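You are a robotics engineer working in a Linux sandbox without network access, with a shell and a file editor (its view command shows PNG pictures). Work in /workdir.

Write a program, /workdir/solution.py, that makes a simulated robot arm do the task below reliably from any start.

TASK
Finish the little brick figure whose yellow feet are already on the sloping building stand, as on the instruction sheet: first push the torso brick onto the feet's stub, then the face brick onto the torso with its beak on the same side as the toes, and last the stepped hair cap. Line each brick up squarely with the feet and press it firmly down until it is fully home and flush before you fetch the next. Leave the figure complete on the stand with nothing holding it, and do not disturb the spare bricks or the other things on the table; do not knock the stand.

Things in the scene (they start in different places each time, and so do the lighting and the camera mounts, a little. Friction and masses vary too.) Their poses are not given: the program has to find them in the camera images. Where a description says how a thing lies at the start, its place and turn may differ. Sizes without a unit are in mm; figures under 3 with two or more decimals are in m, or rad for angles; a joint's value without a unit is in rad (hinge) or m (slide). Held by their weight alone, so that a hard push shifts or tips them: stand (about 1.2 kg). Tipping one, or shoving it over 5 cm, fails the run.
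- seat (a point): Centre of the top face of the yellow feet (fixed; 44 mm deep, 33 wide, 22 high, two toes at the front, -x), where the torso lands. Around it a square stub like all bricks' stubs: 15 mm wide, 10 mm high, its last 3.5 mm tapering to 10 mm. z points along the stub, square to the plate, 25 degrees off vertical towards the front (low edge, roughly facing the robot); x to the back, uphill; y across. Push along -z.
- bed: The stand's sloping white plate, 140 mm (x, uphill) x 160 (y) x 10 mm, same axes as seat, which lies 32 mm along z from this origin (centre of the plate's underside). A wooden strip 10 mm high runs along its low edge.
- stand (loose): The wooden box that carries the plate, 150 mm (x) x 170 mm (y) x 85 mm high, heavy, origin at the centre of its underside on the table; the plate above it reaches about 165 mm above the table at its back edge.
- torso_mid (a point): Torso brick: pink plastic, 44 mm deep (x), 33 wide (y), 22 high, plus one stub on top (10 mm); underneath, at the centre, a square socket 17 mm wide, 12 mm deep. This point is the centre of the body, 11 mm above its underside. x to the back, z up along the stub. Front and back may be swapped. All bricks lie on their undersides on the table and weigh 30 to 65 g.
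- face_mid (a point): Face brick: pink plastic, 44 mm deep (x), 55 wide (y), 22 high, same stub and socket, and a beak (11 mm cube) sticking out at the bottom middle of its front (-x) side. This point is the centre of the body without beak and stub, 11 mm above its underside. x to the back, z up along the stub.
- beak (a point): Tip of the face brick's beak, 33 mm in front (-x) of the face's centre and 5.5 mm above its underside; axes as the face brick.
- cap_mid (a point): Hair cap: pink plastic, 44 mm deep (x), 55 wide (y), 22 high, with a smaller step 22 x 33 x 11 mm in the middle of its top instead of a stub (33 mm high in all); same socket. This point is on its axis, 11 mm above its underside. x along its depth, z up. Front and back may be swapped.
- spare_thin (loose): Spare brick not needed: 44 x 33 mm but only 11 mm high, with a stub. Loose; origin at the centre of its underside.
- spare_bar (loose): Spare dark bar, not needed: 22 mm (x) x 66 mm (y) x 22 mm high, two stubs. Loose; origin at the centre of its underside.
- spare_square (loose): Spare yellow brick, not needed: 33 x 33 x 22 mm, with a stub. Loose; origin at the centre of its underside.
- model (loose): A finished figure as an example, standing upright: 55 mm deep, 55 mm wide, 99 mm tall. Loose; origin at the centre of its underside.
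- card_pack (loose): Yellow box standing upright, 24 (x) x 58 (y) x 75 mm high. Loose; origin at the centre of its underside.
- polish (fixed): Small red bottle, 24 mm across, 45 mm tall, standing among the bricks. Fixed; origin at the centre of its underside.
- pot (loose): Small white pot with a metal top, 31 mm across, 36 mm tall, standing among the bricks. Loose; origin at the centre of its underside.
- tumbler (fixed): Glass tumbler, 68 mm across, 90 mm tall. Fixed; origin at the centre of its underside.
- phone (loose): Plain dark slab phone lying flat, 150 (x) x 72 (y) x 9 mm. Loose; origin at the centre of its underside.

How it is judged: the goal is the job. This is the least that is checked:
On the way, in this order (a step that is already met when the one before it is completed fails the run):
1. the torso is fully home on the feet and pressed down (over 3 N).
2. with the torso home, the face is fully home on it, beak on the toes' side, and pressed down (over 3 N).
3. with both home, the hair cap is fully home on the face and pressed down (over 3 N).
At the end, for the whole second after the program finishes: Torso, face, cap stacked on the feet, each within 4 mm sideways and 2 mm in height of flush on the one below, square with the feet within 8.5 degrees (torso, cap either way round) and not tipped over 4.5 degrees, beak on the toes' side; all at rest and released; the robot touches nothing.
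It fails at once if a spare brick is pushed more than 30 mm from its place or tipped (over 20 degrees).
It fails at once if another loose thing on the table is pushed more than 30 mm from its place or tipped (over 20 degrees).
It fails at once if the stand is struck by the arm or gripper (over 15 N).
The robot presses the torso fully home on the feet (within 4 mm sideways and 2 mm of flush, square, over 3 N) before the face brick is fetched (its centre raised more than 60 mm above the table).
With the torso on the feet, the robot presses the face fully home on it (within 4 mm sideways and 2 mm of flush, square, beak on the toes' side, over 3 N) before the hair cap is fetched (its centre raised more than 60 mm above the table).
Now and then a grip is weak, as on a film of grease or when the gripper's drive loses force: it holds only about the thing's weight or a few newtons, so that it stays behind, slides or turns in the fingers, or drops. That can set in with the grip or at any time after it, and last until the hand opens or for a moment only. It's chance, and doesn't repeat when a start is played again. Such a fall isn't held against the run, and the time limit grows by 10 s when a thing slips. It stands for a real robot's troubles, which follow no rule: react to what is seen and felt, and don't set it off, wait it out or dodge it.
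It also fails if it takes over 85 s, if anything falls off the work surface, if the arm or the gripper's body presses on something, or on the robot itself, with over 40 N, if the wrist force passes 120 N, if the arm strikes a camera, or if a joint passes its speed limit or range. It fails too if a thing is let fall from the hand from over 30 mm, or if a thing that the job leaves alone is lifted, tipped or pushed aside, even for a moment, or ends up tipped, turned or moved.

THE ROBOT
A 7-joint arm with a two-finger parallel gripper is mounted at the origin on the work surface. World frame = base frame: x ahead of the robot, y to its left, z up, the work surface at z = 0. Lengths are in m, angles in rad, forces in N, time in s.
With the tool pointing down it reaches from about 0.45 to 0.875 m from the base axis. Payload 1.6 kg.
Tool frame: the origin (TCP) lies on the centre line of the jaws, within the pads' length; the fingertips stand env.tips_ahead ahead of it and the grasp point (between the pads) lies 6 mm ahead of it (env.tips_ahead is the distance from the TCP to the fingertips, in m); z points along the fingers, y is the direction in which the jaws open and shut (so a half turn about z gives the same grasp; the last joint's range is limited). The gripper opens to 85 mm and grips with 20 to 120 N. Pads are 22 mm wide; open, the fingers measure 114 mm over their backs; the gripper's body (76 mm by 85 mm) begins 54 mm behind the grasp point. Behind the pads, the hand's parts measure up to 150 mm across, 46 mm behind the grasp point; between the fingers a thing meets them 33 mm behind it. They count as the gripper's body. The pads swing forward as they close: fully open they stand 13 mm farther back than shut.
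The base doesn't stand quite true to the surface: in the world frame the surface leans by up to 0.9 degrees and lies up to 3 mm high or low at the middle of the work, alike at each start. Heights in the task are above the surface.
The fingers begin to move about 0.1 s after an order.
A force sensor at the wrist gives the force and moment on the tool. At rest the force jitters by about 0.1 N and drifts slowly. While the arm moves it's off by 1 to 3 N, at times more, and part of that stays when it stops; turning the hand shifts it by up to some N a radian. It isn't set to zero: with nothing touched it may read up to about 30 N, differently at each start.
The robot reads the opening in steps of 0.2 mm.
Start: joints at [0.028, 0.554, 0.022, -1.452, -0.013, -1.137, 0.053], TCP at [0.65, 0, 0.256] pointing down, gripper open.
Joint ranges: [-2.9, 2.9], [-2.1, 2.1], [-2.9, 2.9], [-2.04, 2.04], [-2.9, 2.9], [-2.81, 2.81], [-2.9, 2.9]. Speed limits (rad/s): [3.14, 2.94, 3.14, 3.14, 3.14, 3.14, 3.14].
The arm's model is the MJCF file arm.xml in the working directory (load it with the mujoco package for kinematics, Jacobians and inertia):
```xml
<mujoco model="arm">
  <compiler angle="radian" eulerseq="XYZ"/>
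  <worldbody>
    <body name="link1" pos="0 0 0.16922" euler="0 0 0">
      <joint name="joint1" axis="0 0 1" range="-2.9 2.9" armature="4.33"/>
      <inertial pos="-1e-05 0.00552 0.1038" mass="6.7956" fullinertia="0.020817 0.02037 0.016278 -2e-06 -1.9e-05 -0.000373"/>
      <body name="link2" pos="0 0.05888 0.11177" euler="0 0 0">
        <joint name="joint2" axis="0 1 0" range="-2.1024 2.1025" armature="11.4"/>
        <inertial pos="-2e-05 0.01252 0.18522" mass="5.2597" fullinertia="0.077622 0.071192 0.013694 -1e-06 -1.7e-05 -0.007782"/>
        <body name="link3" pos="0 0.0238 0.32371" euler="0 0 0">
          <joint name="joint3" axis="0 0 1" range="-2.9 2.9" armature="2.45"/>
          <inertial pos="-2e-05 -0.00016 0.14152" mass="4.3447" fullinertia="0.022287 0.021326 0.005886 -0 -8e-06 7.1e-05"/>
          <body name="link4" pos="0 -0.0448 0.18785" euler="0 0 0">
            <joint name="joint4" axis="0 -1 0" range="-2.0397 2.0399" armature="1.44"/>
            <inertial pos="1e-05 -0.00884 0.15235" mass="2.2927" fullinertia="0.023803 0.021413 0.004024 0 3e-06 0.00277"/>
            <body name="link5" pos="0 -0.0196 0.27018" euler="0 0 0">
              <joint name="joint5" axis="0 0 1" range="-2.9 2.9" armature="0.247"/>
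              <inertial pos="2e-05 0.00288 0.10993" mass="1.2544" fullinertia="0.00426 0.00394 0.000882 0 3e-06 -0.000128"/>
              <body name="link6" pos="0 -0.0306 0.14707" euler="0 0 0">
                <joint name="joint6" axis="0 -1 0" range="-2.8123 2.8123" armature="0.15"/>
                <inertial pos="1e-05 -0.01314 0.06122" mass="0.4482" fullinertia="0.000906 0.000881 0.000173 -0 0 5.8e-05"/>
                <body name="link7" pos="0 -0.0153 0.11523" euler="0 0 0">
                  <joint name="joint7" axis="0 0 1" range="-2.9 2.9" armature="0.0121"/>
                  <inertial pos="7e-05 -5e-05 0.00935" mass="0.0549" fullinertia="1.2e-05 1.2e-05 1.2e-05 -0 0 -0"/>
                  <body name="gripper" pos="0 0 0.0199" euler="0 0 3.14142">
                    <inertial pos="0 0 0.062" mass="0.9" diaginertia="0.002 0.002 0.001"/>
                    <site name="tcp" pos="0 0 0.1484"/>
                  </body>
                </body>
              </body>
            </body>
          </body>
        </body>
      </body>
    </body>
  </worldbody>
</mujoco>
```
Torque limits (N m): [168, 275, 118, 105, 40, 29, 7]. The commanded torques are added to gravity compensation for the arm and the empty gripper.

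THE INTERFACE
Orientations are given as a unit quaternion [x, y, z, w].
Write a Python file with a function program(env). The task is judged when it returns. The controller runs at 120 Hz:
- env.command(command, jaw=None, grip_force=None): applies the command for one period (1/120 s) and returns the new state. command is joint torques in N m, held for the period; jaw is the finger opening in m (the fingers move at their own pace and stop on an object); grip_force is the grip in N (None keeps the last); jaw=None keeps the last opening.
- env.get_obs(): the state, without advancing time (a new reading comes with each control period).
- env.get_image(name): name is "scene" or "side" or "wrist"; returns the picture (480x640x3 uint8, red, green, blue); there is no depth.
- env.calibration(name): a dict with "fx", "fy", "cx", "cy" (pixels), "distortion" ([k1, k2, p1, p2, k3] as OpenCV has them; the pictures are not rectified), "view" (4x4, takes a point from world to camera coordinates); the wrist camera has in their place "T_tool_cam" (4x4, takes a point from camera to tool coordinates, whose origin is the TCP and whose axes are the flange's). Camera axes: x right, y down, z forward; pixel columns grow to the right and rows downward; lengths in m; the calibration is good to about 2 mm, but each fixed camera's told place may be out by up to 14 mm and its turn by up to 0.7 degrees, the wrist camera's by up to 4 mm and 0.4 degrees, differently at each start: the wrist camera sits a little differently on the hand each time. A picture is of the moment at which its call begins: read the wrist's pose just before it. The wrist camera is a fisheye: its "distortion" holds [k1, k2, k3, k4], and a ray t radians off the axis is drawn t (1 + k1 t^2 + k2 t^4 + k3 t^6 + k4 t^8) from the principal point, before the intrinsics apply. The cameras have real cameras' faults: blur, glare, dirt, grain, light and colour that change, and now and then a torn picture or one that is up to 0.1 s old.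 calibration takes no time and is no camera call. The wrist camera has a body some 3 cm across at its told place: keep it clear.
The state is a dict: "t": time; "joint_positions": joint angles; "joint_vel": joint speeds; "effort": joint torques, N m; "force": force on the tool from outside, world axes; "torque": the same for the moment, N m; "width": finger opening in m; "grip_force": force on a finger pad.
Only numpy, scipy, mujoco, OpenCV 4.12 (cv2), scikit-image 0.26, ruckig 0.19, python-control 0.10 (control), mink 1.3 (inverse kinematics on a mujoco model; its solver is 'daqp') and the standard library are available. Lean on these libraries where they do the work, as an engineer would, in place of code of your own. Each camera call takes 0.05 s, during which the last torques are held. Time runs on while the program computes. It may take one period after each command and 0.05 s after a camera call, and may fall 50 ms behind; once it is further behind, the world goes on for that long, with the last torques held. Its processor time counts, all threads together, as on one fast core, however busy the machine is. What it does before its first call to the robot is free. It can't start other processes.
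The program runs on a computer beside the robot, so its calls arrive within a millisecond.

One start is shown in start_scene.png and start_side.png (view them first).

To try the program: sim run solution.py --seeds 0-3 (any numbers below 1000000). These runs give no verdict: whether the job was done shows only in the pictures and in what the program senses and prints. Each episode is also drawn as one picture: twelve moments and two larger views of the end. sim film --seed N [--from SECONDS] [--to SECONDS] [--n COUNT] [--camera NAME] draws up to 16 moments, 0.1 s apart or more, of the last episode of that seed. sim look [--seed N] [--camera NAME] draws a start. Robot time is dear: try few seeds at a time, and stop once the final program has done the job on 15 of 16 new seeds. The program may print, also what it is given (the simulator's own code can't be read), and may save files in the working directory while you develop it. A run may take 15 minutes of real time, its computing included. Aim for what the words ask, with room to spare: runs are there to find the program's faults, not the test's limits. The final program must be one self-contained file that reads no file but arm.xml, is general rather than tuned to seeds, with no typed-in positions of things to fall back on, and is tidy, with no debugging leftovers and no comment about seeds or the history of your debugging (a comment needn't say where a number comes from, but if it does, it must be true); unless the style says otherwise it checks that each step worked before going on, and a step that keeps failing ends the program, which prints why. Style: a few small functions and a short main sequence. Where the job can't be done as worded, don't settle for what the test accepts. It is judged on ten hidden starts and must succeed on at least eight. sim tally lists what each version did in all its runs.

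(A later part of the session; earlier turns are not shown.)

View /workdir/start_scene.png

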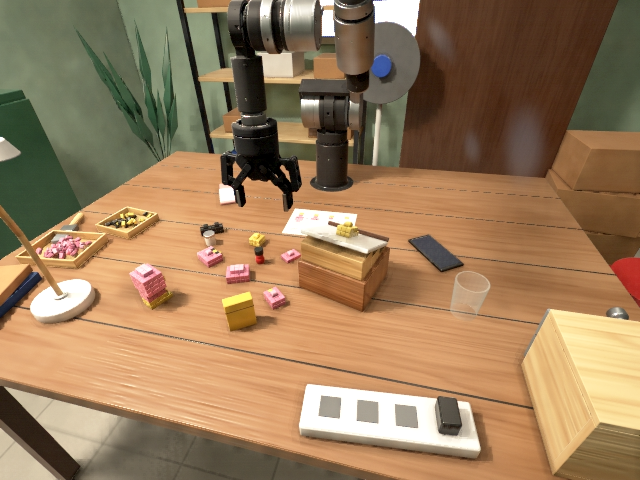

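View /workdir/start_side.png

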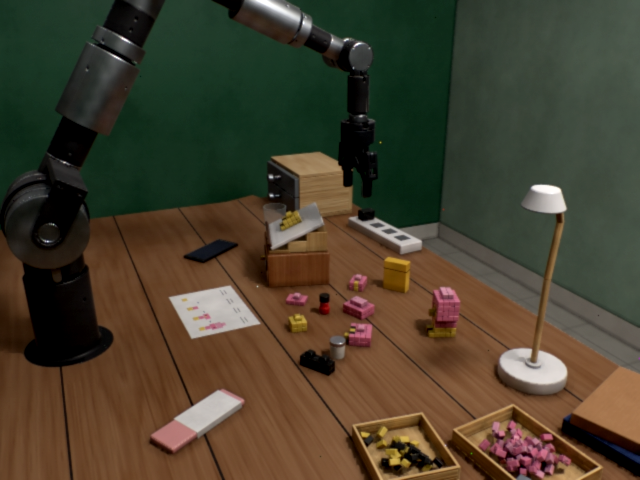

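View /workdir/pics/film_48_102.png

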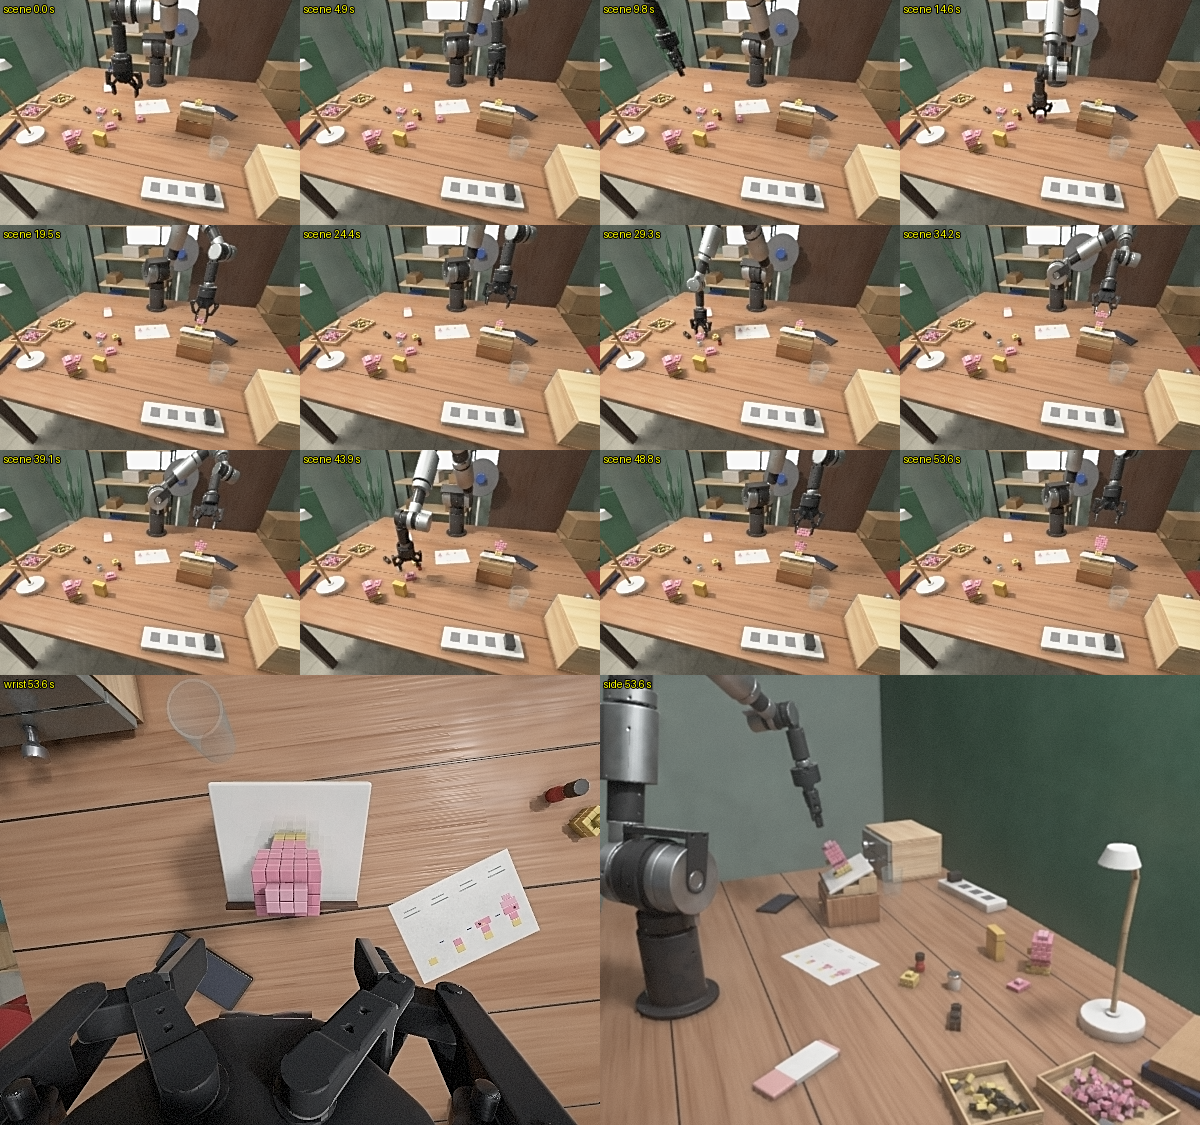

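```bash
cd /workdir && md5sum solution.py && sim run solution.py --seeds 200-207
```

```text
ca318dd72d8d4f90ae7eb0dd7b454750  solution.py
seed 200: ran (58.92 s)
  peaks (forces smoothed over 0.04 s; joint_speed as a share of its limit): {'wrist_N': 12.64, 'joint_speed': 0.61}
  printed:
     28.7 s: the brick slid in the fingers: gripping afresh
     31.9 s: the torso brick is pressed home
     44.5 s: the face brick is pressed home
     57.6 s: the cap brick is pressed home
    The figure is complete.
seed 201: ran (46.83 s)
  peaks (forces smoothed over 0.04 s; joint_speed as a share of its limit): {'wrist_N': 12.34, 'joint_speed': 0.61}
  printed:
     22.6 s: the torso brick is pressed home
     33.2 s: the face brick is pressed home
     45.5 s: the cap brick is pressed home
    The figure is complete.
seed 202: ran (48.73 s)
  peaks (forces smoothed over 0.04 s; joint_speed as a share of its limit): {'wrist_N': 12.63, 'joint_speed': 0.61}
  printed:
     23.4 s: the torso brick is pressed home
     35.3 s: the face brick is pressed home
     47.4 s: the cap brick is pressed home
    The figure is complete.
seed 203: ran (46.88 s)
  peaks (forces smoothed over 0.04 s; joint_speed as a share of its limit): {'wrist_N': 12.66, 'joint_speed': 0.61}
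  printed:
     23.4 s: the torso brick is pressed home
     34.6 s: the face brick is pressed home
     45.6 s: the cap brick is pressed home
    The figure is complete.
seed 204: ran (46.1 s, 0.1 s of it while the program computed)
  peaks (forces smoothed over 0.04 s; joint_speed as a share of its limit): {'wrist_N': 12.05, 'joint_speed': 0.61}
  printed:
     22.3 s: the torso brick is pressed home
     33.7 s: the face brick is pressed home
     44.8 s: the cap brick is pressed home
    The figure is complete.
seed 205: ran (47.22 s, 0.1 s of it while the program computed)
  peaks (forces smoothed over 0.04 s; joint_speed as a share of its limit): {'wrist_N': 12.88, 'joint_speed': 0.61}
  printed:
     22.8 s: the torso brick is pressed home
     34.3 s: the face brick is pressed home
     45.9 s: the cap brick is pressed home
    The figure is complete.
seed 206: ran (52.41 s, 0.1 s of it while the program computed)
  peaks (forces smoothed over 0.04 s; joint_speed as a share of its limit): {'wrist_N': 13.39, 'joint_speed': 0.61}
  printed:
     23.5 s: the torso brick is pressed home
     34.8 s: the face brick is pressed home
     45.6 s: the brick slid in the fingers: gripping afresh
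     47.8 s: the brick slid in the fingers: gripping afresh
     51.1 s: the cap brick is pressed home
    The figure is complete.
seed 207: ran (51.68 s, 0.1 s of it while the program computed)
  peaks (forces smoothed over 0.04 s; joint_speed as a share of its limit): {'wrist_N': 13.12, 'joint_speed': 0.61}
  printed:
     19.6 s: the brick stopped high: gripping afresh
     22.9 s: the torso brick is pressed home
     33.4 s: the brick stopped high: gripping afresh
     36.7 s: the face brick is pressed home
     47.2 s: the brick stopped high: gripping afresh
     50.4 s: the cap brick is pressed home
    The figure is complete.
seed 200 drawn, picture: /workdir/pics/film_56_200.png
seed 201 drawn, picture: /workdir/pics/film_56_201.png
seed 202 drawn, picture: /workdir/pics/film_56_202.png
seed 203 drawn, picture: /workdir/pics/film_56_203.png
seed 204 drawn, picture: /workdir/pics/film_56_204.png
seed 205 drawn, picture: /workdir/pics/film_56_205.png
seed 206 drawn, picture: /workdir/pics/film_56_206.png
seed 207 drawn, picture: /workdir/pics/film_56_207.png
8 run
```

View /workdir/pics/film_56_207.png

View /workdir/pics/film_56_200.png

View /workdir/pics/film_56_206.png

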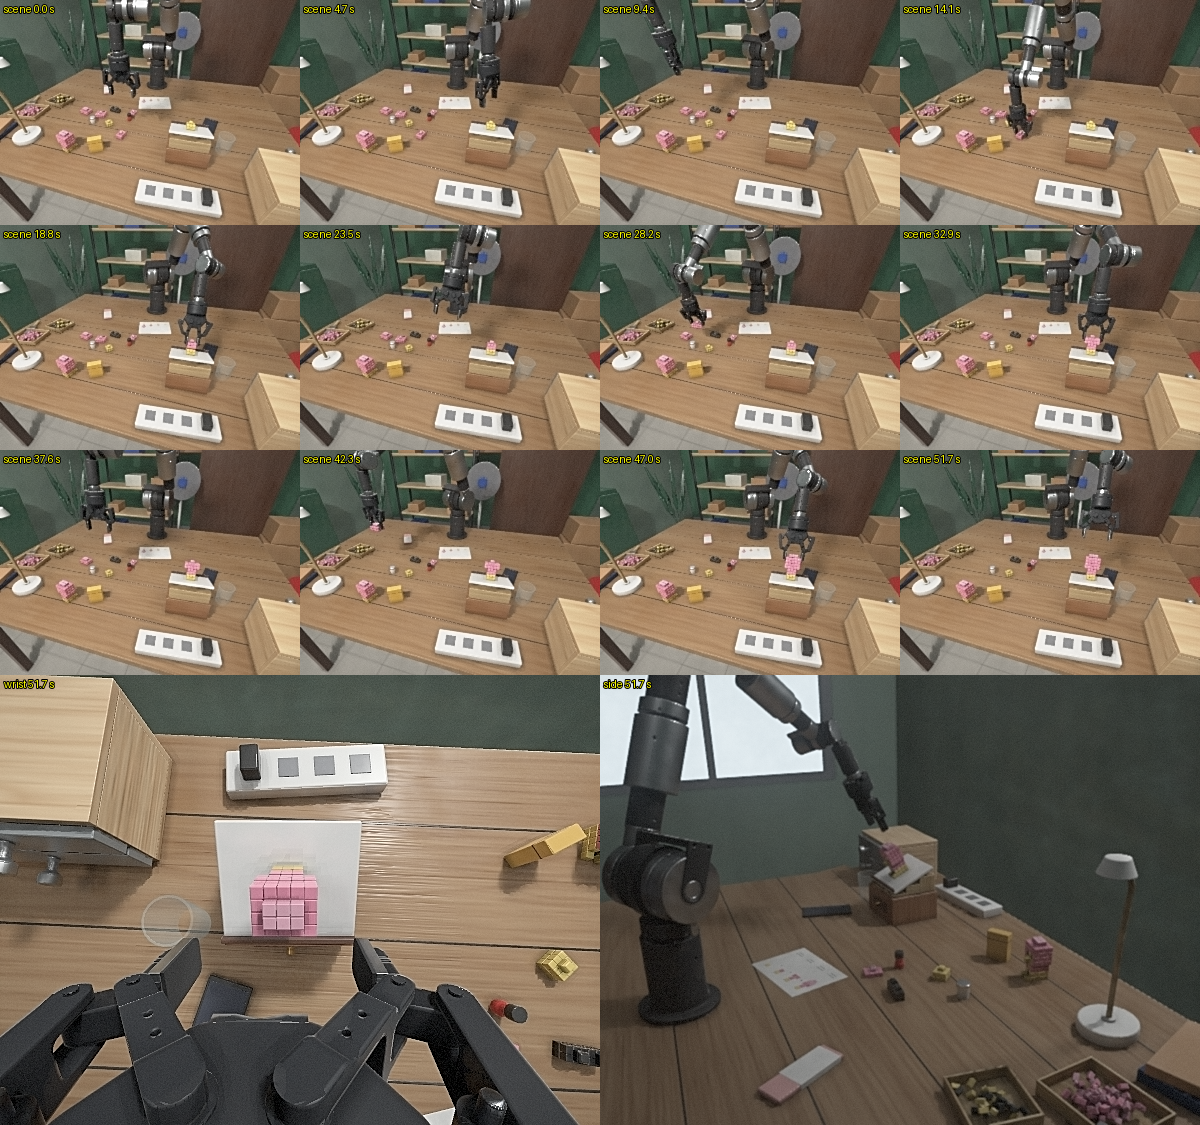

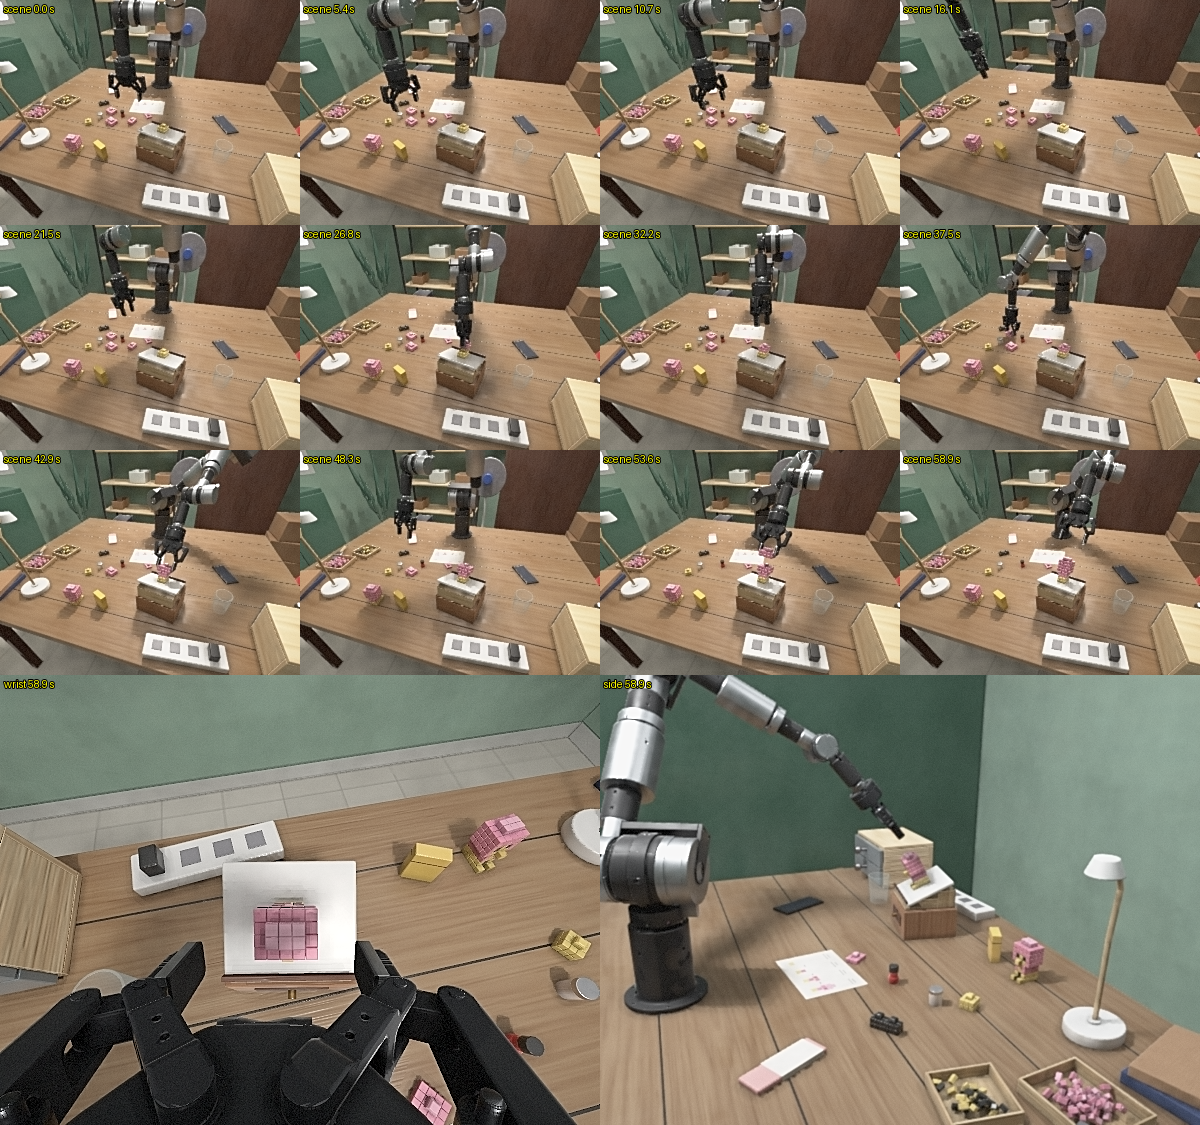

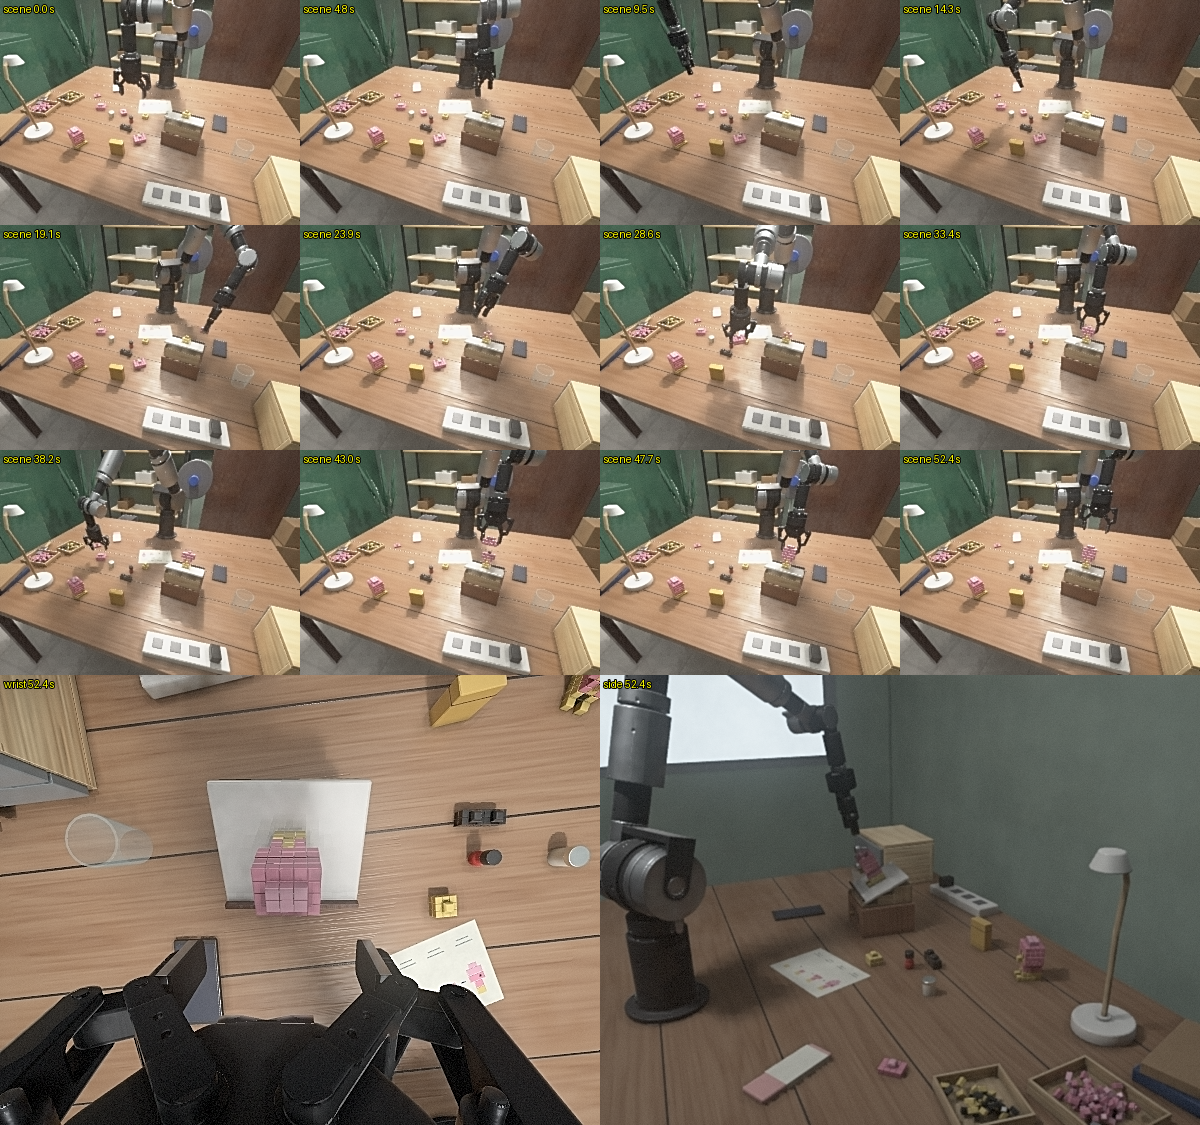

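```bash
cd /workdir && ls -t data | head -3; sim run dbg.py --seeds 207 2>&1 | cut -c1-220; sim run dbg.py --seeds 200 2>&1 | cut -c1-220 | head -40; ls -t data | head -3; cat dev/t16.py
```

```text
r44834.pkl
r36194.pkl
r26234.pkl
seed 207: ran (52.03 s, 0.15 s of it while the program computed)
  peaks (forces smoothed over 0.04 s; joint_speed as a share of its limit): {'wrist_N': 13.03, 'joint_speed': 0.61}
  printed:
     11.2 fit 0.94 mount [-1.6  0.5  0.9] feet [655.6 284.  135.3] 2 lean [ 0.  -0.5] ['cap 0.95', 'face 0.88', 'tors 0.88', 'thin 0.94']
     12.7 plan torso [643.1 -34.9   4. ] fit 0.89 ag 0.90 k0 p-0 open 49 room 46.7
     17.9   in hand same [-0.8  0.2 -2.1] r[-0.   1.7  0. ] fit 1.00 ag 0.91
     19.9   press h 2.3 True side [0.1 0. ]
     19.9 s: the brick stopped high: gripping afresh
     21.8   press h 0.1 True side [ 0.1 -0.1]
     23.2   inspect ok [-0.2  0.3  0.3] r[0.3 1.8 0.1] [0.3 0.2] fit 0.91 ag 0.83
     23.2 s: the torso brick is pressed home
     25.2 plan face [ 509.1 -219.8    2.2] fit 0.91 ag 0.87 k0 p15 open 64 room 5.3
     31.1   in hand same [-0.9  0.2 -1.6] r[-0.   1.8  0. ] fit 0.76 ag 0.92
     33.6   press h 2.0 True side [0.1 0. ]
     33.6 s: the brick stopped high: gripping afresh
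     35.6   press h 0.3 True side [ 0.2 -0.1]
     37.0   inspect ok [-1.5  0.3  0.4] r[0.4 1.3 0.2] [-1.1  0.2] fit 0.83 ag 0.82
     37.0 s: the face brick is pressed home
     39.1 plan cap [ 502.9 -322.9    2.5] fit 0.82 ag 0.94 k180 p-0 open 71 room 20.8
     45.2   in hand same [ 0.5 -0.2 -1.5] r[-0.  -1.8  0.1] fit 0.89 ag 0.97
     47.5   press h 2.3 True side [0. 0.]
     47.5 s: the brick stopped high: gripping afresh
     49.3   press h 0.2 True side [-0.2 -0.1]
     50.7   inspect ok [ 0.2 -0.2  0.7] r[-0.1 -0.5  0.3] [ 0.2 -0.2] fit 0.95 ag 0.83
     50.7 s: the cap brick is pressed home
    The figure is complete.
    data/r71941.pkl
seed 207 drawn, picture: /workdir/pics/film_57_207.png
1 run
seed 200: ran (56.02 s)
  peaks (forces smoothed over 0.04 s; joint_speed as a share of its limit): {'wrist_N': 12.58, 'joint_speed': 0.62}
  printed:
     17.2 fit 0.94 mount [ 0.   0.4 -0.4] feet [684.8 151.1 136.6] -11 lean [ 0.  -0.5] ['cap 0.92', 'face 0.71', 'tors 0.86', 'thin 0.89']
     19.1 plan torso [520.3 -54.9   1.8] fit 0.86 ag 0.90 k90 p-15 open 53 room 7.0
     25.4   in hand same [ 0.   1.  -0.9] r[2. 0. 0.] fit 0.89 ag 0.91
     27.7   press h 0.4 True side [ 0.2 -0. ]
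     29.1   inspect ok [-0.8 -0.8 -0.4] r[-2.5 -0.2  0. ] [-0.8  0. ] fit 0.85 ag 0.85
     29.1 s: the torso brick is pressed home
     31.1 plan face [ 462.5 -213.2    0.9] fit 0.91 ag 0.81 k0 p-15 open 71 room 7.2
     37.9   in hand same [-1.5 -0.  -1.7] r[0.  4.7 0. ] fit 0.72 ag 0.86
     40.2   press h 0.4 True side [ 0.2 -0. ]
     41.6   inspect ok [ 0.2 -0.1  0.1] r[ 0.4 -2.4  0.1] [-0.7 -0.2] fit 0.84 ag 0.89
     41.6 s: the face brick is pressed home
     44.4 plan cap [ 555.9 -165.5    2.1] fit 0.78 ag 0.94 k180 p-15 open 64 room -17.5
     50.9   in hand same [-0.4  0.1 -0.5] r[-0.  -0.7  0. ] fit 0.88 ag 0.87
     53.3   press h 0.4 True side [-0.2 -0.1]
     54.7   inspect ok [ 1.1 -0.1 -0.6] r[0.  0.1 0.1] [ 1.  -0.1] fit 0.91 ag 0.90
     54.7 s: the cap brick is pressed home
    The figure is complete.
    data/r12802.pkl
seed 200 drawn, picture: /workdir/pics/film_58_200.png
1 run
r12802.pkl
r71941.pkl
r44834.pkl
exec(open('dev/off.py').read())
import glob
for f in sorted(glob.glob('data/r*.pkl')):
    n=f[6:-4]; L,b,V=load(n)
    if 'table' not in L: continue
    it=iter(V[:3]); b.look_at=lambda *a:next(it); G=[]; s0=b.spot_feet
    b.spot_feet=lambda v:(G.append(s0(v)),G[-1])[1]; t=time.process_time()
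    try: ft,_=b.find_feet(); r='d%s dyaw %.1f'%((ft.T-L['feet'])[:3,3]*1e3,(turn_of(ft.T)-turn_of(L['feet']))[2]/DEG)
    except StopIteration: r='REJECTED'
    print(n,'%.1fs'%(time.process_time()-t),r,[g and '%.2f@%.0f'%(g.score,turn_of(g.T)[2]/DEG) for g in G])
```

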